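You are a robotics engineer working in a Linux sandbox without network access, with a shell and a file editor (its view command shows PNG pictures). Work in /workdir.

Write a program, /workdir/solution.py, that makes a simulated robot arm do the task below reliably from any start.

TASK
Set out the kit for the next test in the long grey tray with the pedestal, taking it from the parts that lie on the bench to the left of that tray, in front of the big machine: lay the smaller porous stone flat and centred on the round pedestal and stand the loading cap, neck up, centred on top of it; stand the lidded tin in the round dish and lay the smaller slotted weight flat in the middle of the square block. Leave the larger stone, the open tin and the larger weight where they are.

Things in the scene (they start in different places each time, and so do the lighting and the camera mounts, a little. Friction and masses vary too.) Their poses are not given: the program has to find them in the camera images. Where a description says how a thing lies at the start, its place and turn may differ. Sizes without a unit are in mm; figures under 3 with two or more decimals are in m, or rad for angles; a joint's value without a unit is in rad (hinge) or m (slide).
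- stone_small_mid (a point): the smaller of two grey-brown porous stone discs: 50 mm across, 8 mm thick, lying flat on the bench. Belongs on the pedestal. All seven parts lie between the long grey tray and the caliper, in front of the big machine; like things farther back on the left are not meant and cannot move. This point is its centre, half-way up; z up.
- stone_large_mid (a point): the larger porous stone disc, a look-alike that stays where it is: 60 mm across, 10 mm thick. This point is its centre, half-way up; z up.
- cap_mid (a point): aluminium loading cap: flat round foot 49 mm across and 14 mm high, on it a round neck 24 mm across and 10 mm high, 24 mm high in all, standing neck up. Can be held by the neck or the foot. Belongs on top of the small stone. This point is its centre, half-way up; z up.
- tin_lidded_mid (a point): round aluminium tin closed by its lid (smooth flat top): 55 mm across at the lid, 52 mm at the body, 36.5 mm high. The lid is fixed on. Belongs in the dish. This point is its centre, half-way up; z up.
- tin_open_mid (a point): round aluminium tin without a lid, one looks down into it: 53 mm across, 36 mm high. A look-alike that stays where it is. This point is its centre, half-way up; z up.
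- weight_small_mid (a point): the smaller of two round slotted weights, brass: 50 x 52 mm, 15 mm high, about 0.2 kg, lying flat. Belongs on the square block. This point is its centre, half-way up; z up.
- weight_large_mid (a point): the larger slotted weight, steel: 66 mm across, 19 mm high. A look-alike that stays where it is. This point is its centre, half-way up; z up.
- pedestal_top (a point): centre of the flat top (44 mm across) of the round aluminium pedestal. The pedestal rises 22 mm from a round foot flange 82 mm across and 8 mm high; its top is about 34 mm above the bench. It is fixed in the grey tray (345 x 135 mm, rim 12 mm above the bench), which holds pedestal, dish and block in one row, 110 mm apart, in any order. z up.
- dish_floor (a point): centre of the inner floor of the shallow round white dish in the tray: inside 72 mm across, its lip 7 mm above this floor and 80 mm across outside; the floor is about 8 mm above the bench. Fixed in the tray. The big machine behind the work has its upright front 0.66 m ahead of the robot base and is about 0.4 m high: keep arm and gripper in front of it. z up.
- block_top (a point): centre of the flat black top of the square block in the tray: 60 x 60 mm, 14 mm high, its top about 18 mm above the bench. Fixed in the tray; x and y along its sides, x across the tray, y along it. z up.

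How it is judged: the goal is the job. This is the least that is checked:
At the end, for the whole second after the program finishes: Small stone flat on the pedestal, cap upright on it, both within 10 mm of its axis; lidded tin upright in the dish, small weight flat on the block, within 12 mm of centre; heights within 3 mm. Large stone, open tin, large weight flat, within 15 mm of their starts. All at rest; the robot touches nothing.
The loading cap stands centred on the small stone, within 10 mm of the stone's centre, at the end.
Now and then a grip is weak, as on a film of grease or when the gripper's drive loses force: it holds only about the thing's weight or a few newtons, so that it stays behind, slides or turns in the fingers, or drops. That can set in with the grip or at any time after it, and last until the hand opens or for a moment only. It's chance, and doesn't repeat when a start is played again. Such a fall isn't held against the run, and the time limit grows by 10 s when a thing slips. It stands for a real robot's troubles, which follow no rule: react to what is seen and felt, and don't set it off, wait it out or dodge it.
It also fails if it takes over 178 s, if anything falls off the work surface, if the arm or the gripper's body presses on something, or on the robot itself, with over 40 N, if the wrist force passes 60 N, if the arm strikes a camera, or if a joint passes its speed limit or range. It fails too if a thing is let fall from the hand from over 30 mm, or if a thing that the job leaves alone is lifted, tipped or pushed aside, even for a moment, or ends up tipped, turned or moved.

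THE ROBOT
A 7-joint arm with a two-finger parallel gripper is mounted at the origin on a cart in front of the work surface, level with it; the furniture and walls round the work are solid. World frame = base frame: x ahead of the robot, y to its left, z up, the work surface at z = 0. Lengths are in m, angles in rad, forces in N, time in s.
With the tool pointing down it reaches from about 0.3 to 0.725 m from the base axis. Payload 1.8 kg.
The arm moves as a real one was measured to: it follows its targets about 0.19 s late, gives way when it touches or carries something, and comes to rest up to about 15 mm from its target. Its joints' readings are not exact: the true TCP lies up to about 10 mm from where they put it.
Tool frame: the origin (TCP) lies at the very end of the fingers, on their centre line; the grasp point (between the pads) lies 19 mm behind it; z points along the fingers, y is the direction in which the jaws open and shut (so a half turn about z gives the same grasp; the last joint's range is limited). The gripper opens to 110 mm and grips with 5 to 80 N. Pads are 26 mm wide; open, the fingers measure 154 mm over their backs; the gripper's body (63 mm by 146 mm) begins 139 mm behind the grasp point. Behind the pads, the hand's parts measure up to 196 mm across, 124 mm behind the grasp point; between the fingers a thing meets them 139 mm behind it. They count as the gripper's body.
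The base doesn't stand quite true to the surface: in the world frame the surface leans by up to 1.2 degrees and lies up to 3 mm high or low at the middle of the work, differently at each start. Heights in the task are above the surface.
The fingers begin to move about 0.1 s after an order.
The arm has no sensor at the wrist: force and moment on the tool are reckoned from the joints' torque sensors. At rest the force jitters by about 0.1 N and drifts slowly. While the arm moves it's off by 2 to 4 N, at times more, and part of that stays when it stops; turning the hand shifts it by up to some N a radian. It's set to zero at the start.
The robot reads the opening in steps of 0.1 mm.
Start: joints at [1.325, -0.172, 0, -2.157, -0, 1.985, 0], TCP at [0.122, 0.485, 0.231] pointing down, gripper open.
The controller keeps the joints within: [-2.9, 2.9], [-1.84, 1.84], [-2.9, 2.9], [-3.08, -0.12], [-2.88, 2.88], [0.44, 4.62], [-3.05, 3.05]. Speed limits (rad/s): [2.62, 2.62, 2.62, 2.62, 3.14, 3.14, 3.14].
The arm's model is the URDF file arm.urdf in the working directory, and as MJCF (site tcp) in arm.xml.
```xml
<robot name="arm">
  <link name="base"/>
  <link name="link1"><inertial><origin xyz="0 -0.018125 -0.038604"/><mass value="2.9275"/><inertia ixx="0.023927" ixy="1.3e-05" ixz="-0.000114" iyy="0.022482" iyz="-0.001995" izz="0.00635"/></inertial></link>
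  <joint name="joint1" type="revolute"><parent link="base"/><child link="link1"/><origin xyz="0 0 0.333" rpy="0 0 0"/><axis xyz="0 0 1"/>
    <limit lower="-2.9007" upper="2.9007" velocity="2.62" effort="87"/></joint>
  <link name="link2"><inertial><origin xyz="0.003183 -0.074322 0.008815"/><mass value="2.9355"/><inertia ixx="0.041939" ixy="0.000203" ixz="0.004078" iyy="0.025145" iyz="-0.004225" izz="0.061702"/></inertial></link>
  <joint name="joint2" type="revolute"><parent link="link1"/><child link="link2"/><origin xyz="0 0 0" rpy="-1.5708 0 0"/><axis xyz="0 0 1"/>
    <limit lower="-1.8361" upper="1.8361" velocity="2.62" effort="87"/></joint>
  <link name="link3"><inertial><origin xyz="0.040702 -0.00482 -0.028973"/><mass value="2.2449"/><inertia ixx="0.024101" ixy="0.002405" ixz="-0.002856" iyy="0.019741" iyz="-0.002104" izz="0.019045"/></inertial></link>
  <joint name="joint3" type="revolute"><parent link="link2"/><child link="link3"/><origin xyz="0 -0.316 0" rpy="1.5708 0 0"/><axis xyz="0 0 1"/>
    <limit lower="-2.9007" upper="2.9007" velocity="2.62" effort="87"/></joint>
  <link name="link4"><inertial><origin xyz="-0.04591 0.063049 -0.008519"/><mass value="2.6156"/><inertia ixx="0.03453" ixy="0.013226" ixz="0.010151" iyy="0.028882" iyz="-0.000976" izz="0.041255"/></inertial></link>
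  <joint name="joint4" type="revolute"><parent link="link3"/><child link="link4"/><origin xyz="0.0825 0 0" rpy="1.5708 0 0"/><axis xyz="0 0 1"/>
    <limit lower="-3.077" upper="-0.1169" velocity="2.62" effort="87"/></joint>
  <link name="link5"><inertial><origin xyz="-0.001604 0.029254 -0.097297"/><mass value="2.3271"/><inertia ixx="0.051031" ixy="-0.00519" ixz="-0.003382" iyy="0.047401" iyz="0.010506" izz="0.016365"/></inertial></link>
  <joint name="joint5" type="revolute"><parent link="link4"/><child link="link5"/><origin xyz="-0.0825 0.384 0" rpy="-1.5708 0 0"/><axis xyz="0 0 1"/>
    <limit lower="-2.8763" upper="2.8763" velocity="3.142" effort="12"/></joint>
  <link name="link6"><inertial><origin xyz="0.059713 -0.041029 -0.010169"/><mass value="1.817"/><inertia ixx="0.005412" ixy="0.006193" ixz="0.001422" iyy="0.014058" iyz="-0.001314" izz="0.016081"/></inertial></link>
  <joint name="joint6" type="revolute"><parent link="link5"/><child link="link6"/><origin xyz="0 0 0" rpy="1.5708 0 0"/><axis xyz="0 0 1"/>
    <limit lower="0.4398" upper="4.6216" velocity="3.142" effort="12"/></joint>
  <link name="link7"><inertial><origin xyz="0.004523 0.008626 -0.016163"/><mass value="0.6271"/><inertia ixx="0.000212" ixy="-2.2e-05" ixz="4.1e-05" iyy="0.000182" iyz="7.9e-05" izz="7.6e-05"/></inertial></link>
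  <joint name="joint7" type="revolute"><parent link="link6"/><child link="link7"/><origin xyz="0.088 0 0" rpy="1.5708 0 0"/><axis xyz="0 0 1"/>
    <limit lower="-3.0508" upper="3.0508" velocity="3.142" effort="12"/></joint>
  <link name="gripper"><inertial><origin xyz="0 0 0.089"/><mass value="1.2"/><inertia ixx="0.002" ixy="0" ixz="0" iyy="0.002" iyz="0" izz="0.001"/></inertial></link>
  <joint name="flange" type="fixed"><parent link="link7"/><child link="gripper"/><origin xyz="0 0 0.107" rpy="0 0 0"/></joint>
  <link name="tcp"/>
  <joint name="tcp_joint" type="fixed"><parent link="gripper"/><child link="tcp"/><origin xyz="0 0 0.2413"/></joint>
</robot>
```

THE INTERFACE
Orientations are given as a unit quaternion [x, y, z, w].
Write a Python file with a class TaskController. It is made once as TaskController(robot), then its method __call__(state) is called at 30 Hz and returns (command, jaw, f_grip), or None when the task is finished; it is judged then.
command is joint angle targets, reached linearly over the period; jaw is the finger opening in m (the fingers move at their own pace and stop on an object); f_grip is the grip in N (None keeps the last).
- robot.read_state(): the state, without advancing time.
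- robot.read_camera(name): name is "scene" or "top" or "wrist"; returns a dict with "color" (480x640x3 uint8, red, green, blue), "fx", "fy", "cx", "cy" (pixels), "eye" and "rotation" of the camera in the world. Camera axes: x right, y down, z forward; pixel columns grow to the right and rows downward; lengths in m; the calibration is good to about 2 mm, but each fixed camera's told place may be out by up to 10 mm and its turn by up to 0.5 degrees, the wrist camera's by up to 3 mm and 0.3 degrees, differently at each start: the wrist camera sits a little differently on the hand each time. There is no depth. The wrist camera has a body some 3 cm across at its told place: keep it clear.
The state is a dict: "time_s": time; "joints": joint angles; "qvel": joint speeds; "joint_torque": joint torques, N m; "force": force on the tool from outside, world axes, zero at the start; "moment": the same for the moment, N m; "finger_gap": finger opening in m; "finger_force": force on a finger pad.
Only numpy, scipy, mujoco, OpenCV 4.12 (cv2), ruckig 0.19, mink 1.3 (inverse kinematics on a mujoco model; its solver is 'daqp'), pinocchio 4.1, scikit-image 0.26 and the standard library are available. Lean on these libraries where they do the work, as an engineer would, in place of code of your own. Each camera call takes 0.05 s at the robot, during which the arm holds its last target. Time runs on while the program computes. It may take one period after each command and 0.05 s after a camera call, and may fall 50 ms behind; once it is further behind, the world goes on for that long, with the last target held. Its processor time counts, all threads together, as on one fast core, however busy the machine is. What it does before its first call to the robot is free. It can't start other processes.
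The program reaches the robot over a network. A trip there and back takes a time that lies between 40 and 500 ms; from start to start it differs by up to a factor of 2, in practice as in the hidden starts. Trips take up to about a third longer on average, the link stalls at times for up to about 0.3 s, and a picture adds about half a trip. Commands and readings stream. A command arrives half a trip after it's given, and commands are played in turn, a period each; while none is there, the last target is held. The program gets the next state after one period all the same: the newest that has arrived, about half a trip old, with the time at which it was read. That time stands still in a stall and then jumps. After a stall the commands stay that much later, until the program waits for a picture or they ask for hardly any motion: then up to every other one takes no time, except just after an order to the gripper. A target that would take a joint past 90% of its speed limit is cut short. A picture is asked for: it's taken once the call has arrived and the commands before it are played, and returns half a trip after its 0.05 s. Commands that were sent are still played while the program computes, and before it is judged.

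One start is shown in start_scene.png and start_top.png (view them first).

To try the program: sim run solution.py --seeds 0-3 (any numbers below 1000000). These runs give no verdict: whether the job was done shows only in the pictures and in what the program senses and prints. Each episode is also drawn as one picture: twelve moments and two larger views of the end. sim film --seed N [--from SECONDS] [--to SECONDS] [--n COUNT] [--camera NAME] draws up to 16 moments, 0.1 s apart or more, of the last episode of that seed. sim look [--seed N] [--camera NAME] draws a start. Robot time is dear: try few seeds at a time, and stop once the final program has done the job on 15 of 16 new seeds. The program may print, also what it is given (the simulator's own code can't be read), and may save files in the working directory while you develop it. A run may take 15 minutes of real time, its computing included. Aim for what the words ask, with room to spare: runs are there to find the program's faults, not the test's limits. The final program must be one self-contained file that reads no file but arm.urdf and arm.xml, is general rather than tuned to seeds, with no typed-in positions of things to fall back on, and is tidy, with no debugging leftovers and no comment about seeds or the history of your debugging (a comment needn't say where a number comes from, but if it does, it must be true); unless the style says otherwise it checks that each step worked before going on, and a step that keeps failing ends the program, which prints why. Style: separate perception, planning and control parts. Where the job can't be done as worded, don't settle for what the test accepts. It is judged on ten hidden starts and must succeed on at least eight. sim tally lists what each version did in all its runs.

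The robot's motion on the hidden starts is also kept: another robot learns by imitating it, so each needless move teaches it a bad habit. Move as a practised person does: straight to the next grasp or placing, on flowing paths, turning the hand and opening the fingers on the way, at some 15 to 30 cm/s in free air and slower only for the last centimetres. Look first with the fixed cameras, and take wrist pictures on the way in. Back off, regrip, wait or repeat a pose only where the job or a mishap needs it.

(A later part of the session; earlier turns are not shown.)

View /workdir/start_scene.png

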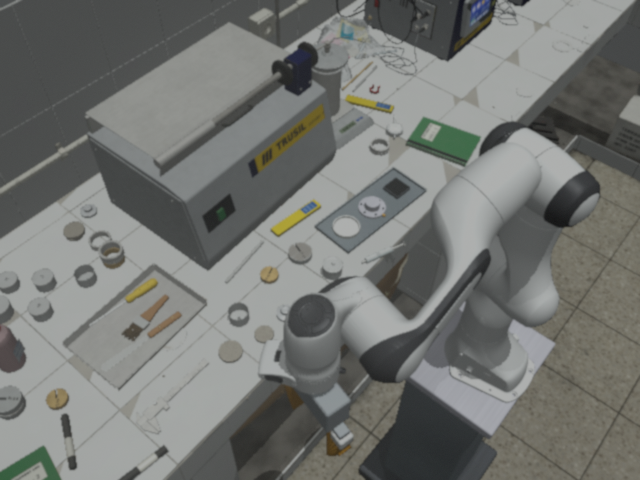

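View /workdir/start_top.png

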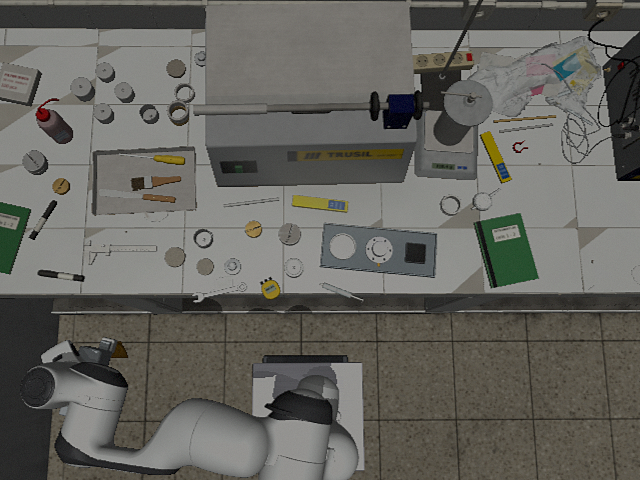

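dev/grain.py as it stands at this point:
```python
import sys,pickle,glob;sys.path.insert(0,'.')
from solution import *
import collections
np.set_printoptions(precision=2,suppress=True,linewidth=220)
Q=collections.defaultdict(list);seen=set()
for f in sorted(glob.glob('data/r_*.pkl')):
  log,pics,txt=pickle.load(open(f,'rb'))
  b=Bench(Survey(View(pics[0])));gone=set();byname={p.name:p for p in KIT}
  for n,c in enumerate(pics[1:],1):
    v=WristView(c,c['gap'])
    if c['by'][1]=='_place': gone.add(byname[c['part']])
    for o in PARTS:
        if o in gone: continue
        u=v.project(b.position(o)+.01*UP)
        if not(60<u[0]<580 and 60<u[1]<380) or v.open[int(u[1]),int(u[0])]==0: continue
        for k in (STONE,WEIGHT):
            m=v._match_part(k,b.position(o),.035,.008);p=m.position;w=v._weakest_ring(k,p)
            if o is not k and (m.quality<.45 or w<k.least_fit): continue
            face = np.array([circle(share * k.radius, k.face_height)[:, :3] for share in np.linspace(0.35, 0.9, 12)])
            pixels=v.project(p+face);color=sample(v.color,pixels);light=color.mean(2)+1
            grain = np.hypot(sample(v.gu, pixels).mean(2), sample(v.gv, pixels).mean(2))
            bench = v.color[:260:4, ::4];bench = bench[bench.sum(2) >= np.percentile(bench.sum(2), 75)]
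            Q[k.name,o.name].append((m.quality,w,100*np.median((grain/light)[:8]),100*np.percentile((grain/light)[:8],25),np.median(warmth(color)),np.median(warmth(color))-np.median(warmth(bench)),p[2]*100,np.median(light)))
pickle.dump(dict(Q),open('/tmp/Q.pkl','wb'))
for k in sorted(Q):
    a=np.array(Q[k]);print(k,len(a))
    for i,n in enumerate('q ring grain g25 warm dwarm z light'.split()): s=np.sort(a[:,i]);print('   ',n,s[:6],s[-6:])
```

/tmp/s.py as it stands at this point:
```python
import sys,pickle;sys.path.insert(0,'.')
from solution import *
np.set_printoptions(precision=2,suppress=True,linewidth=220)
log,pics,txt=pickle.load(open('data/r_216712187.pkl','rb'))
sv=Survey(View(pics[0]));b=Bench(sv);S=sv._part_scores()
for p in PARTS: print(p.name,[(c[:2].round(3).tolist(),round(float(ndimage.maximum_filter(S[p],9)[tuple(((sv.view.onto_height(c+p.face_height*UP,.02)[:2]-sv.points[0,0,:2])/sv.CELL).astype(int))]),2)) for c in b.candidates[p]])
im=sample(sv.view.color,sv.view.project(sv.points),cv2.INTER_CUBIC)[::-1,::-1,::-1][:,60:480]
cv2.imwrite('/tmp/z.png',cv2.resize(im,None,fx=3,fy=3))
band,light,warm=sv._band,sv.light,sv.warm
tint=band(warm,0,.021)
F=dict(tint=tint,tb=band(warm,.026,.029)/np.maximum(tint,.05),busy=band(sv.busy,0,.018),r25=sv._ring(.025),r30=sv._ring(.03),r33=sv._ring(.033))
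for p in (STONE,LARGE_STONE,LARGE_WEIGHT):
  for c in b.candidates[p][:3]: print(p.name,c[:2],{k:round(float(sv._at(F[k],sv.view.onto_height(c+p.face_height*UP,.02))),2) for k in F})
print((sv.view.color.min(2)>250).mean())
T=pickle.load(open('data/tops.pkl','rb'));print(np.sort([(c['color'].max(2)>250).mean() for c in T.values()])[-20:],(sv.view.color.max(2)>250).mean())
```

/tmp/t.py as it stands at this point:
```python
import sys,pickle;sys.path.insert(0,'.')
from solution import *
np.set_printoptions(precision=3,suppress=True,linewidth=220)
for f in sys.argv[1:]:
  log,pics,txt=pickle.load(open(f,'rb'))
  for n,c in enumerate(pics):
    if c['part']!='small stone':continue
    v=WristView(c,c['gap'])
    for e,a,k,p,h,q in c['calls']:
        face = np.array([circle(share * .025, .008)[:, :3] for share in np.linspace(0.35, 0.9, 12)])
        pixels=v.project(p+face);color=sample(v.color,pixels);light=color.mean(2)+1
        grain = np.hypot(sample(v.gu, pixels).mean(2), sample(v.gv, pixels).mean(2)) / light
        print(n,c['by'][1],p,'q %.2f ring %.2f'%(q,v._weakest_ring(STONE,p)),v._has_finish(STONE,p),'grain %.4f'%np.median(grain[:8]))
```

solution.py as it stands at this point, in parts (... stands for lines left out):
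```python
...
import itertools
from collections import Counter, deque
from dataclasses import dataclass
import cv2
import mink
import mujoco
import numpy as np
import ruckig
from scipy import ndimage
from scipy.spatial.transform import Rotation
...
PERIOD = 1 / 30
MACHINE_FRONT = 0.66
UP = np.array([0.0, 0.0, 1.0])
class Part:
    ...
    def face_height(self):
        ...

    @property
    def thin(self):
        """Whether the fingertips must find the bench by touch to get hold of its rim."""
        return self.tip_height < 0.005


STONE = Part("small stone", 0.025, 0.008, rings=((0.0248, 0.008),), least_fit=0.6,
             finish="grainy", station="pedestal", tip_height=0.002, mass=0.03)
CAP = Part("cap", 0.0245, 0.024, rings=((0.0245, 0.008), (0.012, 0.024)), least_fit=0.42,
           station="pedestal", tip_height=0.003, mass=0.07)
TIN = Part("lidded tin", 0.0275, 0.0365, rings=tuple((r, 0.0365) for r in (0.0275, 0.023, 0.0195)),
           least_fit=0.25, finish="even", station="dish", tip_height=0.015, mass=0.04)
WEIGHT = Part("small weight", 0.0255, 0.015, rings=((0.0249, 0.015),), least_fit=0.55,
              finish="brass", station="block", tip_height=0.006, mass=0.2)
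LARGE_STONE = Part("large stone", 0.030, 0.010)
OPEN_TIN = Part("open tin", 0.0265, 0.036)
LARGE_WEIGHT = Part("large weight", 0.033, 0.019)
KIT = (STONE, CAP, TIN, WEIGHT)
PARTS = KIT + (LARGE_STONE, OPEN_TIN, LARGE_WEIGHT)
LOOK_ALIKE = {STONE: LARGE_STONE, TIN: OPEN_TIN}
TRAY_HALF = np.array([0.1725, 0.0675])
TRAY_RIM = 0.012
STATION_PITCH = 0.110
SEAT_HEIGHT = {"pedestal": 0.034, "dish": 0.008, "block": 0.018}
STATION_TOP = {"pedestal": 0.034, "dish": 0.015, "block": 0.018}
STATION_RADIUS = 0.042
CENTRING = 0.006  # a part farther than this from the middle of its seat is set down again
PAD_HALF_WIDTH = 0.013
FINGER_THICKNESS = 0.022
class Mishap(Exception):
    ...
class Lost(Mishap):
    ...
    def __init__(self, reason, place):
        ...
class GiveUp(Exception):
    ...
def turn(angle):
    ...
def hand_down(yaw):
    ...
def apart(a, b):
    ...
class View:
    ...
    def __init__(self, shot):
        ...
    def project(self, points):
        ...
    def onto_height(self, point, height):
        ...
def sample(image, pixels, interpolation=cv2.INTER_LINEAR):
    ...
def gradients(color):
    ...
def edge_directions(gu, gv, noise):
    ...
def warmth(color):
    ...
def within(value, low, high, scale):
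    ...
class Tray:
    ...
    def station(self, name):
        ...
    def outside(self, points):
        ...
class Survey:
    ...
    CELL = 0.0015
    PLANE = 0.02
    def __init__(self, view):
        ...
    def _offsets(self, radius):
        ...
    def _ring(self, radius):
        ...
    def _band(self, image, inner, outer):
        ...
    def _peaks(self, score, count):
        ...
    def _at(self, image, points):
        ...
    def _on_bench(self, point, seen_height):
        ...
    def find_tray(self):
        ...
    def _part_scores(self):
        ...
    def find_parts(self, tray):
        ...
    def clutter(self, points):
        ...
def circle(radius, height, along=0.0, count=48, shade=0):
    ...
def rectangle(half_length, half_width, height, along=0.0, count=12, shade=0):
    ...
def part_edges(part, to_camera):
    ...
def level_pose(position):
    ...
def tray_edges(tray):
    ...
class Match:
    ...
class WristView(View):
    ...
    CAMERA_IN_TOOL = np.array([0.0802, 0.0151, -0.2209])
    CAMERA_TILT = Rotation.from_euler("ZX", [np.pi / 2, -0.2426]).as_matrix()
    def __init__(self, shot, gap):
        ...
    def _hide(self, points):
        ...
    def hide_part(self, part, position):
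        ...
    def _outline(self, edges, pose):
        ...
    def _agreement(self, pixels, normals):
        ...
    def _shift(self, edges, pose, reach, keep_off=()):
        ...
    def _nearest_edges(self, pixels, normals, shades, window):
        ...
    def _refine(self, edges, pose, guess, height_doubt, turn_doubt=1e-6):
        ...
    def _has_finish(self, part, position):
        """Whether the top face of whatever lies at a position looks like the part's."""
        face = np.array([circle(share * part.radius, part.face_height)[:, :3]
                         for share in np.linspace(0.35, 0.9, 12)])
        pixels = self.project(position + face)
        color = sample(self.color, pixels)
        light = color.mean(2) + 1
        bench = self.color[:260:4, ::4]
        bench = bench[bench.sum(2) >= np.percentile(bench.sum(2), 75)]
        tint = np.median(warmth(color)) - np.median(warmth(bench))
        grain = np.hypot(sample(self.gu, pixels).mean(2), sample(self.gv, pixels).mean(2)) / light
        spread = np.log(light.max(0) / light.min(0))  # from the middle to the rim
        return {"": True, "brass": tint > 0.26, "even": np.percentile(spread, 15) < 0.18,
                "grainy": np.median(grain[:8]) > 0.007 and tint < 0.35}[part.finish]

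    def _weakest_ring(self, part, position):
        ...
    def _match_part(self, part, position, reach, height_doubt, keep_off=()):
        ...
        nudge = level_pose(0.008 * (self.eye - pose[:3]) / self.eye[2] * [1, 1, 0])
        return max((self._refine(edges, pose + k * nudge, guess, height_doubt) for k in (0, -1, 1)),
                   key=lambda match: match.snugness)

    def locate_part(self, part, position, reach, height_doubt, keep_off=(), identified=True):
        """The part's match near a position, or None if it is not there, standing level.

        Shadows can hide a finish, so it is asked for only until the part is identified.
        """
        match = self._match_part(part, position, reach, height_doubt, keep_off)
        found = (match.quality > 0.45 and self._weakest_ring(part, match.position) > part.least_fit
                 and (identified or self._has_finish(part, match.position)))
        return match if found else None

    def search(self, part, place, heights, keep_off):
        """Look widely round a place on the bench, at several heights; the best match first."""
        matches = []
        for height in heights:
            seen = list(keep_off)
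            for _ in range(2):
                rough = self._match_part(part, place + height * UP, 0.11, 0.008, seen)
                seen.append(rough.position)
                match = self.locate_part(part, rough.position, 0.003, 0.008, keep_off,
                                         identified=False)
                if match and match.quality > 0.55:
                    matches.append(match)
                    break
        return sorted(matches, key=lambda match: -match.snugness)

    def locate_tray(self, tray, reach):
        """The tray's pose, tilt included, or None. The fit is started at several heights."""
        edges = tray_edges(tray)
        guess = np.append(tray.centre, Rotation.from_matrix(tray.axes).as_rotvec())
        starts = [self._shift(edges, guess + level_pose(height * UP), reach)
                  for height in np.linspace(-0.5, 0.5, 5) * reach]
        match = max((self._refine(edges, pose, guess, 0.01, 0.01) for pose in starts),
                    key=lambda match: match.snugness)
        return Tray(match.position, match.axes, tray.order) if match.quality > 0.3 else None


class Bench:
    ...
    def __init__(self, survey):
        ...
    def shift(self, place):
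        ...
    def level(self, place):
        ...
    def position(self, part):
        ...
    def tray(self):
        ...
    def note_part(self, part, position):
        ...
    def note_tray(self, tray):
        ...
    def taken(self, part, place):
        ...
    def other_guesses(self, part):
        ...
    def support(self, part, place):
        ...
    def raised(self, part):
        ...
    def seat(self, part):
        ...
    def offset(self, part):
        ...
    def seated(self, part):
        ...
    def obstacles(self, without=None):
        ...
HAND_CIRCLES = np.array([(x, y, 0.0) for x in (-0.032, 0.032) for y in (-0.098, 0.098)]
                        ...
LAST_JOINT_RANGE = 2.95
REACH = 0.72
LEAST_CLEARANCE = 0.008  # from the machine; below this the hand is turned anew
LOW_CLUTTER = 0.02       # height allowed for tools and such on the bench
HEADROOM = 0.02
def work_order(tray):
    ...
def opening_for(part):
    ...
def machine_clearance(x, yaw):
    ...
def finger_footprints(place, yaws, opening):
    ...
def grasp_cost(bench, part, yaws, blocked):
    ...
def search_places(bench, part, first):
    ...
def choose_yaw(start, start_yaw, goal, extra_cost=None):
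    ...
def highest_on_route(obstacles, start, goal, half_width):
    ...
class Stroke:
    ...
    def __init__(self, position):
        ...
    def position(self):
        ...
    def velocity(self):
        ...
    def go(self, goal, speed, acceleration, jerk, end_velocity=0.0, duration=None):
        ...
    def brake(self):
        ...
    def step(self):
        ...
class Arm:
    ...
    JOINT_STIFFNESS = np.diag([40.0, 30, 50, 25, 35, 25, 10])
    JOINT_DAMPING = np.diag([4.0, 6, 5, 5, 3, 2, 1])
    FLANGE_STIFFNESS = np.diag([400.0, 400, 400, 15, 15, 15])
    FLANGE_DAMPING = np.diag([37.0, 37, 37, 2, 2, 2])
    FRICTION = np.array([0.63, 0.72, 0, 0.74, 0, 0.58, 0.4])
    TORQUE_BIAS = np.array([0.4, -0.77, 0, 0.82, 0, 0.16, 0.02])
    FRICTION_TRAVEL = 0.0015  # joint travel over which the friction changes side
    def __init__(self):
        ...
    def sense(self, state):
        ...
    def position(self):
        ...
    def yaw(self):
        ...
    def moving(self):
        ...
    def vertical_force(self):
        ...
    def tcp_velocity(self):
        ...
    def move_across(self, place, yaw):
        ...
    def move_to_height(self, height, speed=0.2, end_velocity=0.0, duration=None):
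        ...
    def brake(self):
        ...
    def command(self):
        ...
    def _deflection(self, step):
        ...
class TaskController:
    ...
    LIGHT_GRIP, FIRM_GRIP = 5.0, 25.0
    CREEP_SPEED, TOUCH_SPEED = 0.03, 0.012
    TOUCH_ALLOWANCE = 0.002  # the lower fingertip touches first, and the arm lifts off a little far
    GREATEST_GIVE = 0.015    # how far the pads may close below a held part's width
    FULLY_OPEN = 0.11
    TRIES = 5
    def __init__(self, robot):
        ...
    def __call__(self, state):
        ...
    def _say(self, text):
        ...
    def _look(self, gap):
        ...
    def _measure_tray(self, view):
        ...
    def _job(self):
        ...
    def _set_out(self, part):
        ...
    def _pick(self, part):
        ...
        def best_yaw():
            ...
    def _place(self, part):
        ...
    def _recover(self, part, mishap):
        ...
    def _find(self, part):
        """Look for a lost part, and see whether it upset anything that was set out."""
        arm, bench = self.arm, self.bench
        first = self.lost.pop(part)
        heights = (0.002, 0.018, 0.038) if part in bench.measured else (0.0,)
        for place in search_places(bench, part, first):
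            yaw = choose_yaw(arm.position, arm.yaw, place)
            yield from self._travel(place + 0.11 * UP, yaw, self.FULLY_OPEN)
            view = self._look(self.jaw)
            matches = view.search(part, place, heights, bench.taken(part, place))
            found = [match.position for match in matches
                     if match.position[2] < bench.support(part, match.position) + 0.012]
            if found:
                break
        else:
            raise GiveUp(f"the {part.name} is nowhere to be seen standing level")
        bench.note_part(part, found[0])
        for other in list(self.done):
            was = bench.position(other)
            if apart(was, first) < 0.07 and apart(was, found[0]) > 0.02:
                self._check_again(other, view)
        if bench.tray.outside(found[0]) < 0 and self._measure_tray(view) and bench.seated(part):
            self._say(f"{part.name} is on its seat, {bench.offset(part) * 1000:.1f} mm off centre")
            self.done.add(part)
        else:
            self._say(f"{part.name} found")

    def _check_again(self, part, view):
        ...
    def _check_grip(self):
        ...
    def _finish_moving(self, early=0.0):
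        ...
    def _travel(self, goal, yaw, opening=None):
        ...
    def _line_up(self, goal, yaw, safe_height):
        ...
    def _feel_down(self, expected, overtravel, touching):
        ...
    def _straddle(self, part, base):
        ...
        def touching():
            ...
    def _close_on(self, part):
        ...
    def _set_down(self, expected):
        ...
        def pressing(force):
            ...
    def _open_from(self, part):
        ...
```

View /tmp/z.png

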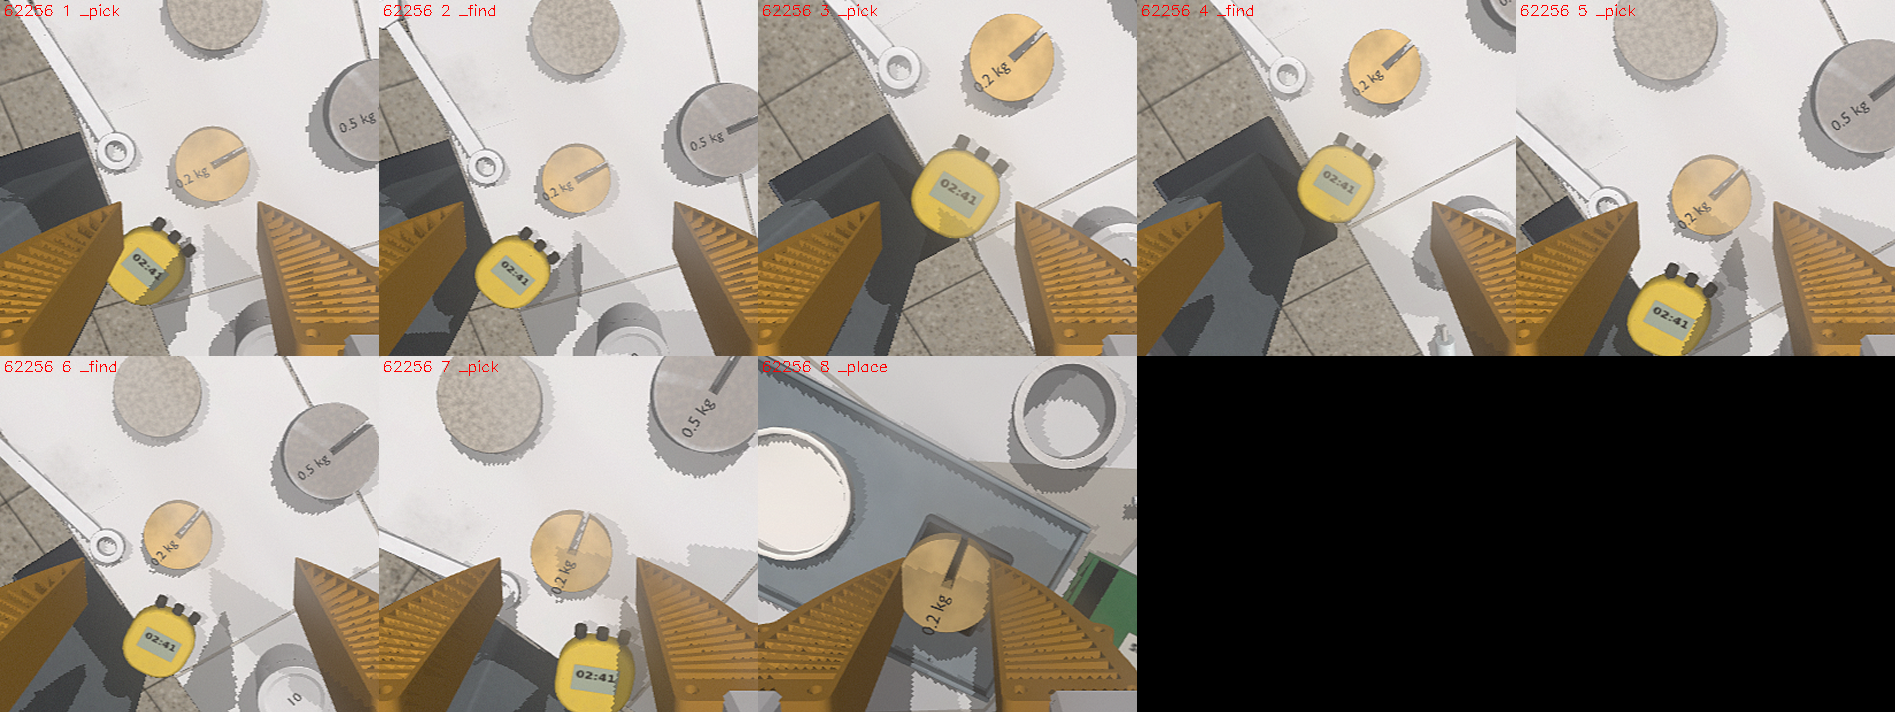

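```bash
cd /workdir && python - <<'E'
s=open('/workdir/solution.py').read()
def rep(a,b):
    global s
    assert s.count(a)==1,(a,s.count(a)); s=s.replace(a,b)
rep('''        return {"": True, "brass": tint > 0.26, "even": np.percentile(spread, 15) < 0.18,
''','''        return {"": True, "brass": 0.26 < tint < 0.82, "even": np.percentile(spread, 15) < 0.18,
''')
a=s.index('    def search(self');b=s.index('    def locate_tray')
s=s[:a]+'''    def search(self, part, place, heights, keep_off):
        """Look close to a place on the bench and then widely, at several heights; best first."""
        for reach, tries in ((0.025, 1), (0.11, 2)):
            matches = []
            for height in heights:
                seen = list(keep_off)
                for _ in range(tries):
                    rough = self._match_part(part, place + height * UP, reach, 0.008, seen)
                    seen.append(rough.position)
                    match = self.locate_part(part, rough.position, 0.003, 0.008, keep_off,
                                             identified=False)
                    if match and match.quality > 0.55:
                        matches.append(match)
                        break
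            yield from sorted(matches, key=lambda match: -match.snugness)

'''+s[b:]
rep('''            found = [match.position for match in matches
                     if match.position[2] < bench.support(part, match.position) + 0.012]
            if found:
                break
''','''            found = next((match.position for match in matches
                          if match.position[2] < bench.support(part, match.position) + 0.012), None)
            if found is not None:
                break
''')
s=s.replace('found[0]','found')
open('/workdir/solution.py','w').write(s)
E
cat > dev/imp.py <<'E'
import sys,pickle,glob;sys.path.insert(0,'.')
from solution import *
from multiprocessing import Pool
def work(f):
  out=[]
  log,pics,txt=pickle.load(open(f,'rb'))
  b=Bench(Survey(View(pics[0])));byname={p.name:p for p in KIT};gone=set()
  for n,c in enumerate(pics[1:],1):
    v=WristView(c,c['gap']);part=byname[c['part']]
    if c['by'][1]=='_place': gone.add(part)
    if n%2 and c['by'][1]!='_find': continue
    place=v.tcp*[1,1,0]
    off=[b.position(p) for p in PARTS if p not in gone]+[b.seat(p) for p in gone]+[v.tcp]
    for k in KIT:
        for m in v.search(k,place,(.002,.018,.038),off):
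            if m.position[2]<b.support(k,m.position)+.012:
                u=v.project(m.position+k.face_height*UP)
                im=cv2.resize(cv2.getRectSubPix(c['color'][...,::-1].copy(),(140,140),tuple(map(float,u))),(150,150))
                cv2.putText(im,'%s %.2f z%.0f'%(k.name[-5:],m.quality,m.position[2]*1e3),(2,12),0,.45,(0,0,255));out.append((k.name,im));break
  return out
if __name__=='__main__':
  T=[im for _,im in sorted(sum(Pool().map(work,sorted(glob.glob('data/r_*.pkl'))),[]),key=lambda r:r[0])]
  print(len(T));T+=[T[0]*0]*(-len(T)%13)
  cv2.imwrite('/tmp/z.png',np.vstack([np.hstack(T[i:i+13]) for i in range(0,len(T),13)]))
E
mv dev/imp.py dev/impostors.py; time python dev/impostors.py
```

View /tmp/z.png

```text
144

real	2m34.909s
user	7m29.643s
sys	0m42.:00s
```

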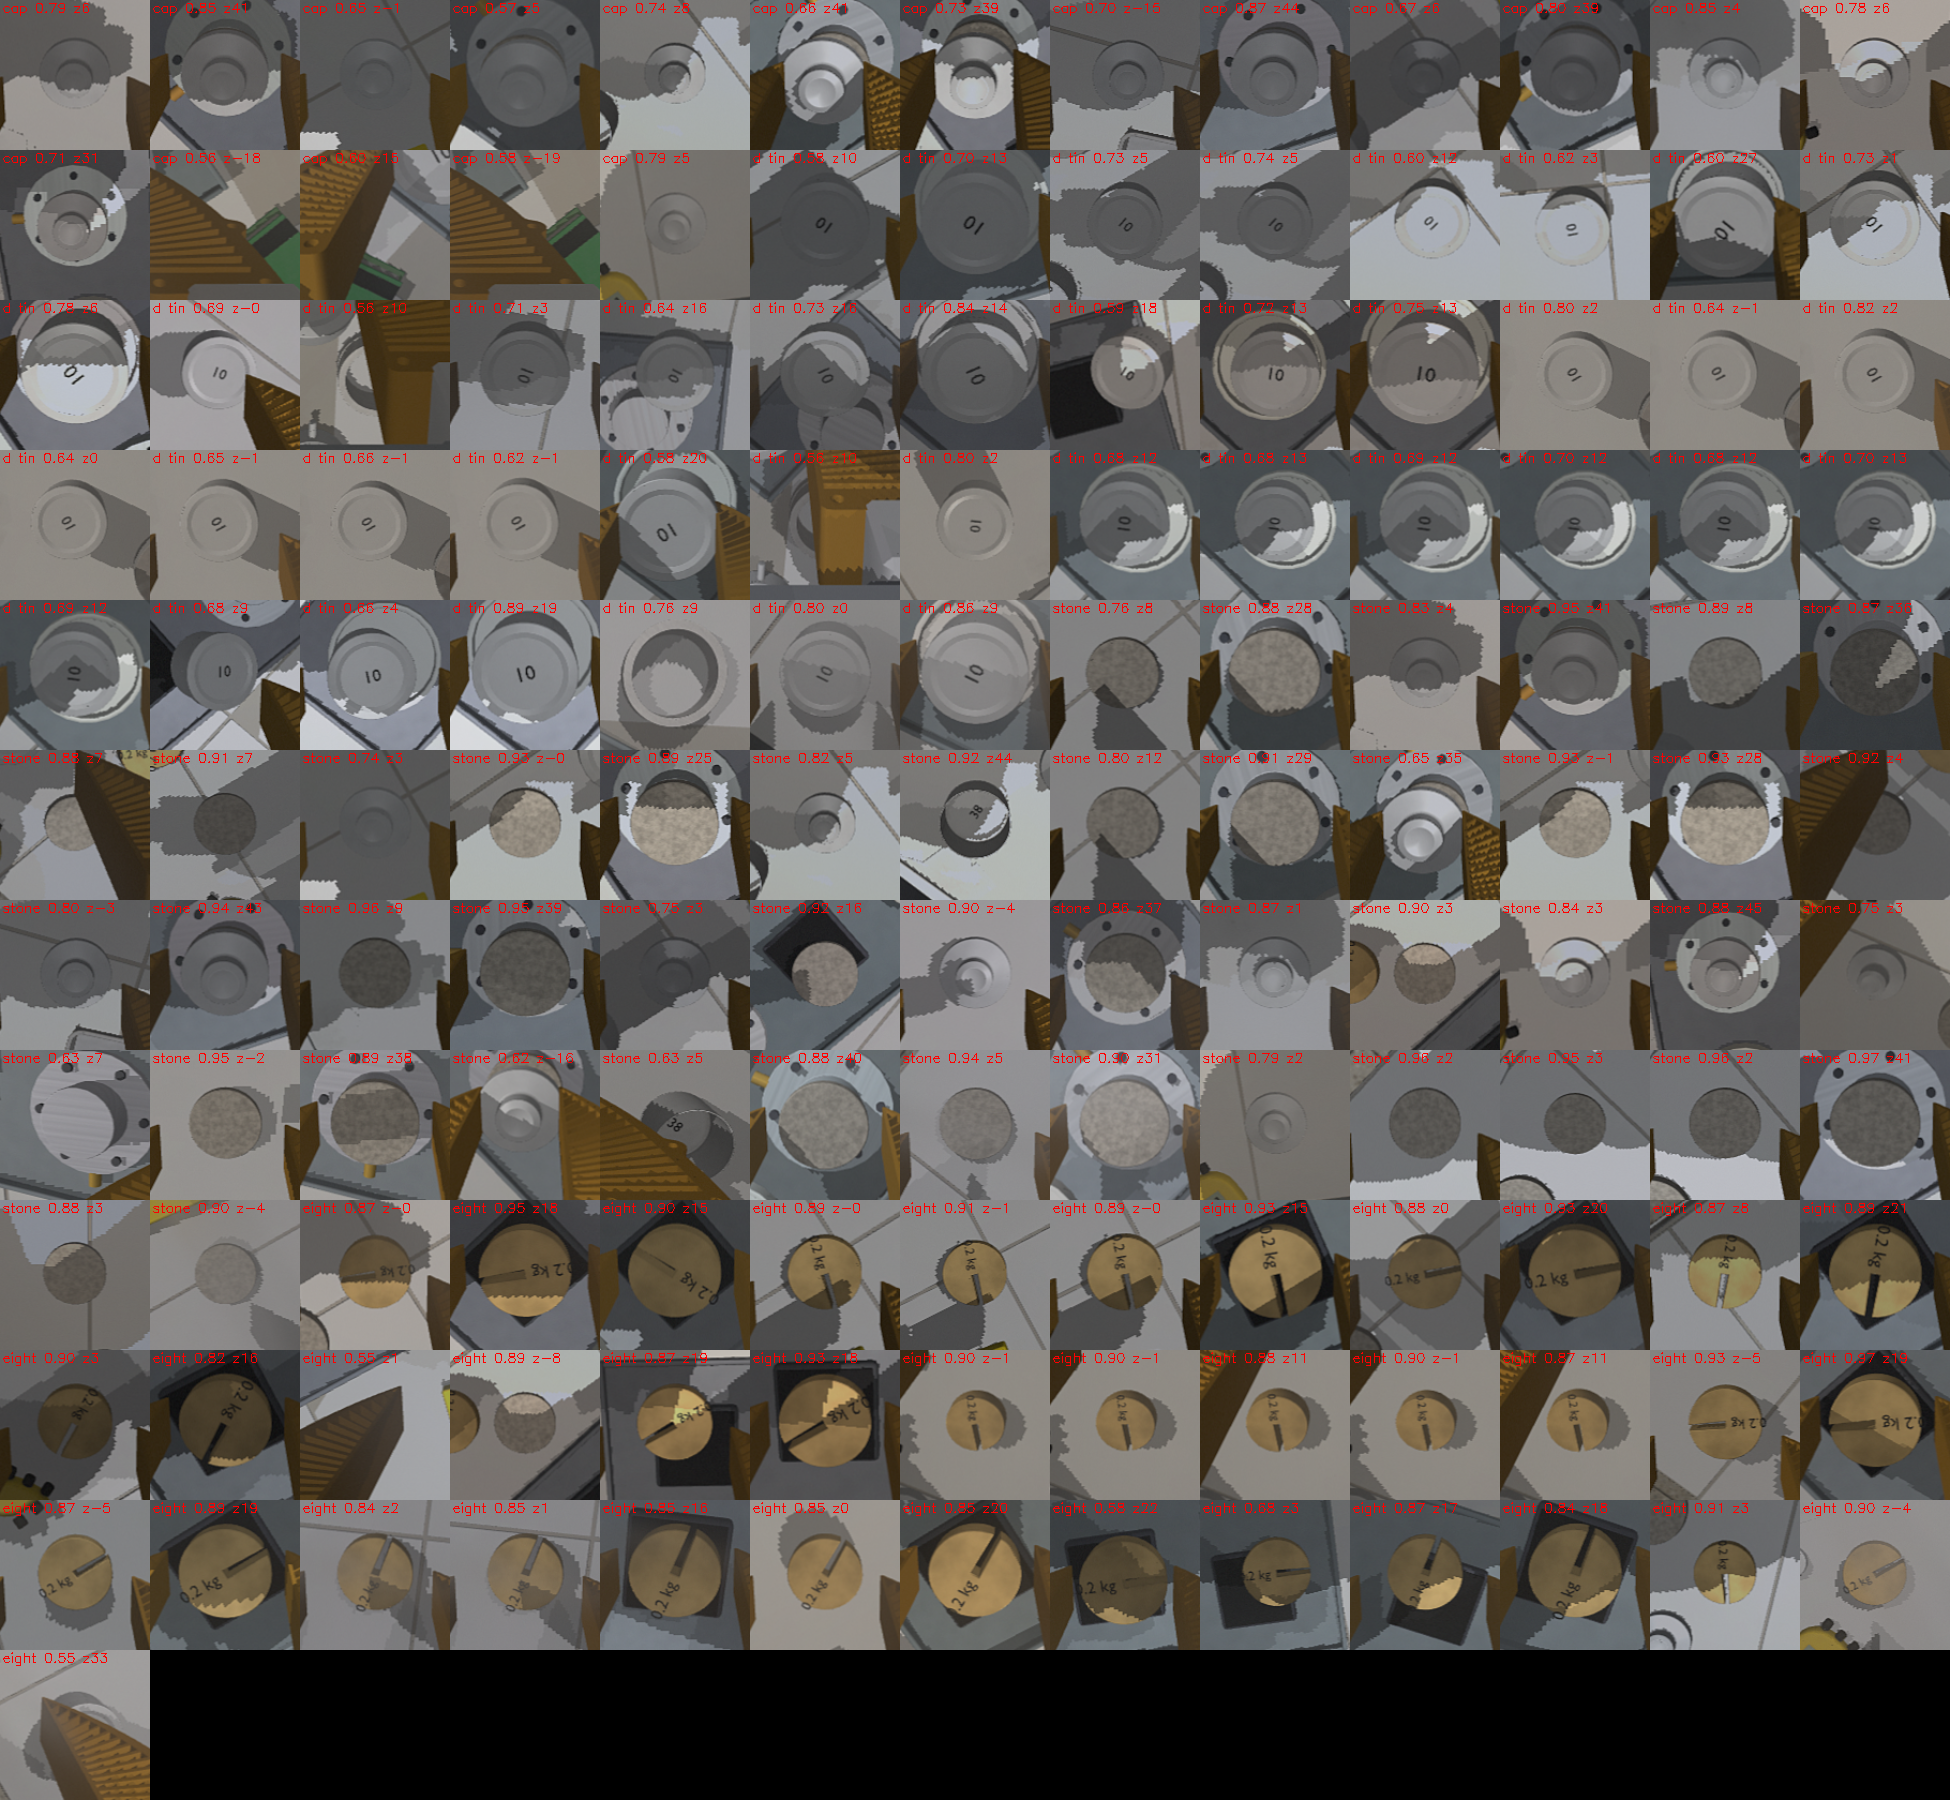

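```bash
cd /workdir && python - <<'E'
s=open('/workdir/solution.py').read()
def rep(a,b):
    global s
    assert s.count(a)==1,(a,s.count(a)); s=s.replace(a,b)
rep('''        found = (match.quality > 0.45 and self._weakest_ring(part, match.position) > part.least_fit
                 and (identified or self._has_finish(part, match.position)))
''','''        middle = self.project(match.position + part.face_height * UP)
        found = (match.quality > 0.45 and self._weakest_ring(part, match.position) > part.least_fit
                 and sample(self.open, middle[None, None]).all()
                 and all(apart(match.position, place) > 0.025 for place in keep_off)
                 and (identified or self._has_finish(part, match.position)))
''')
rep('rings=((0.0248, 0.008),), least_fit=0.6,','rings=((0.0248, 0.008),), least_fit=0.66,')
open('/workdir/solution.py','w').write(s)
E
python dev/impostors.py
cat > /tmp/r.py <<'E'
import sys,pickle,glob;sys.path.insert(0,'.')
from solution import *
np.set_printoptions(precision=3,suppress=True)
n=0;W={}
for f in sorted(glob.glob('data/r_*.pkl')):
  log,pics,txt=pickle.load(open(f,'rb'));byname={p.name:p for p in KIT}
  for i,c in enumerate(pics[1:],1):
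    if c['by'][1] not in('_pick','_place') or not c['calls'] or c['calls'][0][1]==0: continue
    v=WristView(c,c['gap']);k=byname[c['part']];p=c['calls'][0][3];n+=1
    m=v.locate_part(k,p,.003,.002,identified=c['by'][1]=='_place')
    W.setdefault((k.name,c['by'][1]),[]).append(v._weakest_ring(k,p))
    if not m: print(f,i,k.name,c['by'][1],log[c['i']-1]['held'],'q %.2f ring %.2f'%(c['calls'][0][5],v._weakest_ring(k,p)),v._has_finish(k,p))
print(n)
for k in sorted(W): print(k,np.sort(W[k])[:6])
E
python /tmp/r.py
```

View /tmp/z.png

```text
5
data/r_214880414.pkl 11 cap _pick None q 0.53 ring 0.26 True
data/r_214880414.pkl 13 cap _pick None q 0.68 ring 0.39 True
data/r_214880414.pkl 15 cap _pick None q 0.58 ring 0.34 True
data/r_215407316.pkl 8 lidded tin _pick None q 0.37 ring 0.31 True
data/r_215419298.pkl 16 cap _pick None q 0.29 ring 0.20 True
data/r_215421579.pkl 18 small weight _place small weight q 0.15 ring 0.24 False
data/r_215566935.pkl 4 cap _pick None q 0.32 ring 0.04 True
data/r_215566935.pkl 7 cap _pick None q 0.62 ring 0.36 True
data/r_215566935.pkl 12 cap _pick None q 0.62 ring 0.37 True
data/r_215566935.pkl 14 cap _pick None q 0.62 ring 0.35 True
data/r_215566935.pkl 16 cap _pick None q 0.62 ring 0.36 True
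data/r_216304340.pkl 4 cap _pick None q 0.40 ring 0.06 True
data/r_216304340.pkl 10 lidded tin _pick None q 0.51 ring 0.42 False
data/r_216712187.pkl 1 small stone _pick None q 0.43 ring 0.30 True
259
('cap', '_pick') [0.041 0.06  0.203 0.261 0.342 0.346]
('cap', '_place') [0.306 0.419 0.478 0.63  0.646 0.657]
('lidded tin', '_pick') [0.31  0.377 0.42  0.422 0.454 0.529]
('lidded tin', '_place') [0.335 0.433 0.436 0.47  0.48  0.54 ]
('small stone', '_pick') [0.3   0.847 0.866 0.878 0.885 0.888]
('small stone', '_place') [0.701 0.818 0.837 0.858 0.866 0.867]
('small weight', '_pick') [0.774 0.832 0.838 0.844 0.844 0.849]
('small weight', '_place') [0.237 0.748 0.752 0.78  0.798 0.811]
```

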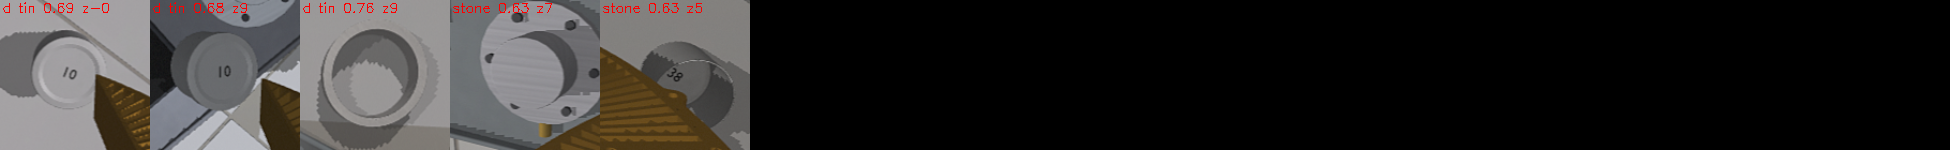

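```bash
cd /workdir && cat > /tmp/r.py <<'E'
import sys,pickle,glob;sys.path.insert(0,'.')
from solution import *
T=[]
for f in sorted(glob.glob('data/r_*.pkl')):
  log,pics,txt=pickle.load(open(f,'rb'))
  for i,c in enumerate(pics[1:],1):
    if c['part']!='cap' or c['by'][1] not in('_pick','_place') or not c['calls'] or c['calls'][0][1]==0: continue
    v=WristView(c,c['gap']);m=v._match_part(CAP,c['calls'][0][3],.012,.002);p=m.position
    r=[v._agreement(px[None],n)[0] for _,px,n in [v._outline(circle(*g),level_pose(p)) for g in CAP.rings]]
    u=v.project(p+.01*UP);im=cv2.resize(cv2.getRectSubPix(c['color'][...,::-1].copy(),(120,120),tuple(map(float,u))),(240,240),interpolation=cv2.INTER_CUBIC);im=np.clip(im*(230/np.percentile(im,99)),0,255).astype('u1')
    for e in v._outline(part_edges(CAP,v.eye-p),level_pose(p))[1][::2]: cv2.circle(im,tuple(((e-u)*2+120).astype(int)),1,(0,0,255))
    cv2.putText(im,'%s:%d q%.2f %.2f %.2f'%(f[-8:-4],i,m.quality,*r),(2,12),0,.45,(0,0,255));T.append((min(r),im))
T=[t[1] for t in sorted(T,key=lambda t:t[0])][:24]
cv2.imwrite('/tmp/z.png',np.vstack([np.hstack(T[i:i+8]) for i in range(0,24,8)]))
E
python /tmp/r.py
```

View /tmp/z.png

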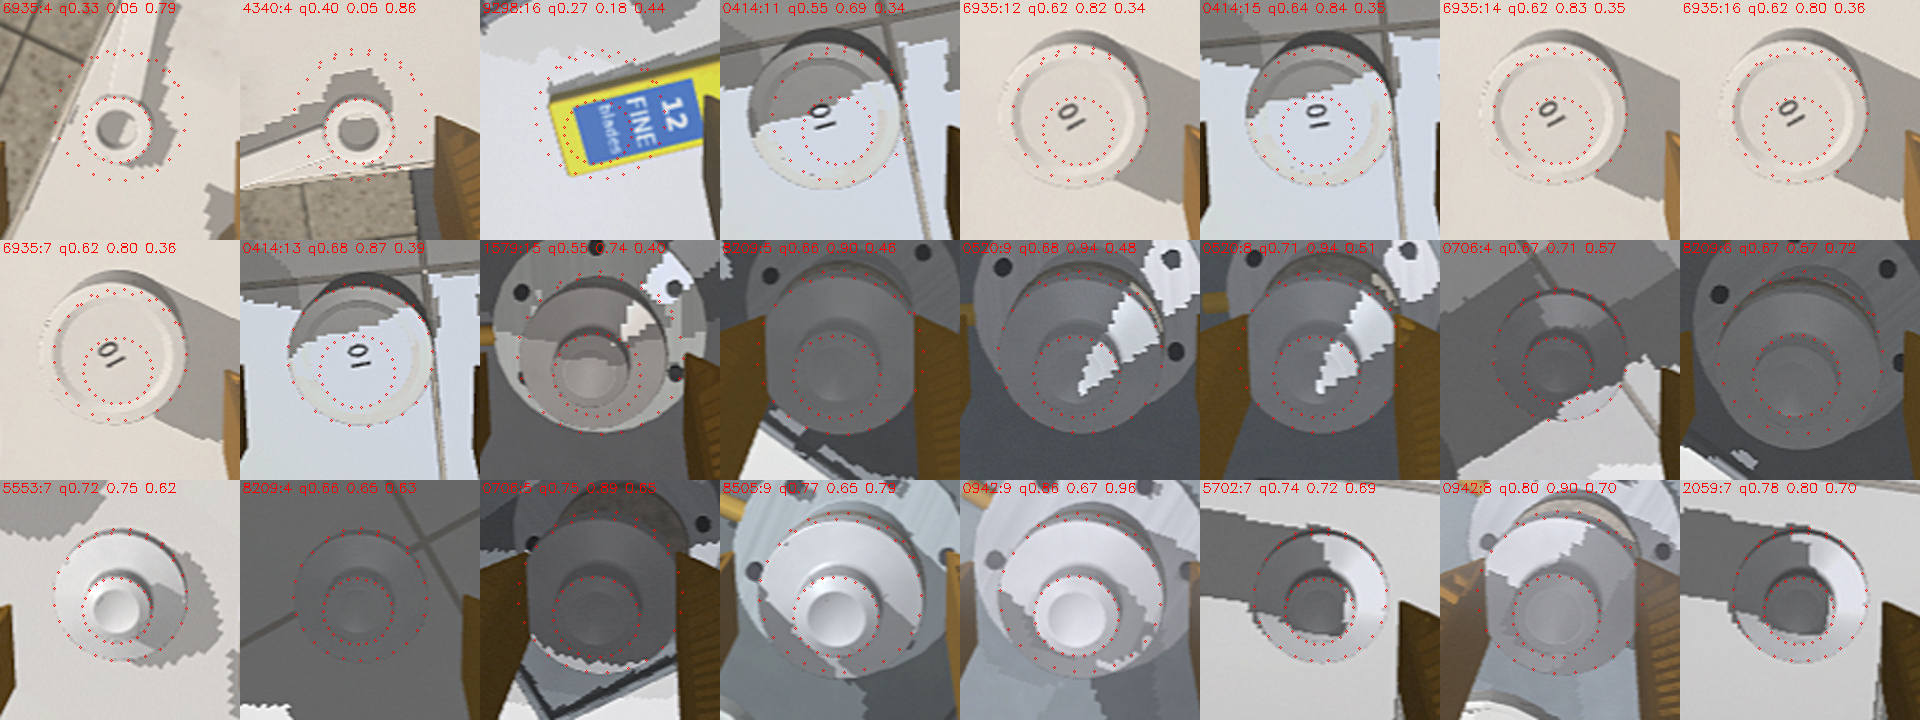

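```bash
cd /workdir && python - <<'E'
s=open('/workdir/solution.py').read()
def rep(a,b):
    global s
    assert s.count(a)==1,(a,s.count(a)); s=s.replace(a,b)
rep('''        Shadows can hide a finish, so it is asked for only until the part is identified.
''','''        Shadows can hide edges and finish, so less is asked of a part that is already identified.
''')
rep('''        found = (match.quality > 0.45 and self._weakest_ring(part, match.position) > part.least_fit
''','''        least_fit = part.least_fit * (0.75 if identified else 1.0)
        found = (match.quality > 0.45 and self._weakest_ring(part, match.position) > least_fit
''')
open('/workdir/solution.py','w').write(s)
E
awk 'length>100{print NR": "$0}' solution.py; sim run solution.py --seeds 304-307
```

```text
seed 304: ran (43.37 s, 0.42 s of it while the program computed)
  peaks (forces smoothed over 0.04 s; joint_speed as a share of its limit): {'wrist_N': 6.35, 'joint_speed': 0.29}
  printed:
     10.9 s  small stone set down 1.3 mm off centre
     21.9 s  cap set down 1.5 mm off centre
     30.3 s  small weight set down 0.5 mm off centre
     40.7 s  lidded tin set down 0.2 mm off centre
     40.7 s  the kit is set out
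seed 305: ran (41.84 s, 0.41 s of it while the program computed)
  peaks (forces smoothed over 0.04 s; joint_speed as a share of its limit): {'wrist_N': 9.22, 'joint_speed': 0.28}
  printed:
     10.0 s  small stone set down 2.1 mm off centre
     21.6 s  cap set down 1.9 mm off centre
     30.0 s  lidded tin set down 0.1 mm off centre
     39.2 s  small weight set down 0.8 mm off centre
     39.2 s  the kit is set out
seed 306: ran (46.72 s, 0.45 s of it while the program computed)
  peaks (forces smoothed over 0.04 s; joint_speed as a share of its limit): {'wrist_N': 6.71, 'joint_speed': 0.36}
  printed:
      9.8 s  lidded tin set down 1.0 mm off centre
     19.6 s  small weight set down 1.6 mm off centre
     25.4 s  small stone: it slipped from the fingers
     27.0 s  small stone found
     34.5 s  small stone set down 2.1 mm off centre
     44.0 s  cap set down 2.5 mm off centre
     44.0 s  the kit is set out
seed 307: ran (39.03 s, 0.46 s of it while the program computed)
  peaks (forces smoothed over 0.04 s; joint_speed as a share of its limit): {'wrist_N': 7.3, 'joint_speed': 0.24}
  printed:
     10.6 s  small stone set down 2.9 mm off centre
     20.3 s  cap set down 2.6 mm off centre
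     29.5 s  small weight set down 1.3 mm off centre
     36.4 s  lidded tin set down 0.4 mm off centre
     36.4 s  the kit is set out
seed 304 drawn, picture: /workdir/pics/film_38_304.png
seed 305 drawn, picture: /workdir/pics/film_38_305.png
seed 306 drawn, picture: /workdir/pics/film_38_306.png
seed 307 drawn, picture: /workdir/pics/film_38_307.png
4 run
```

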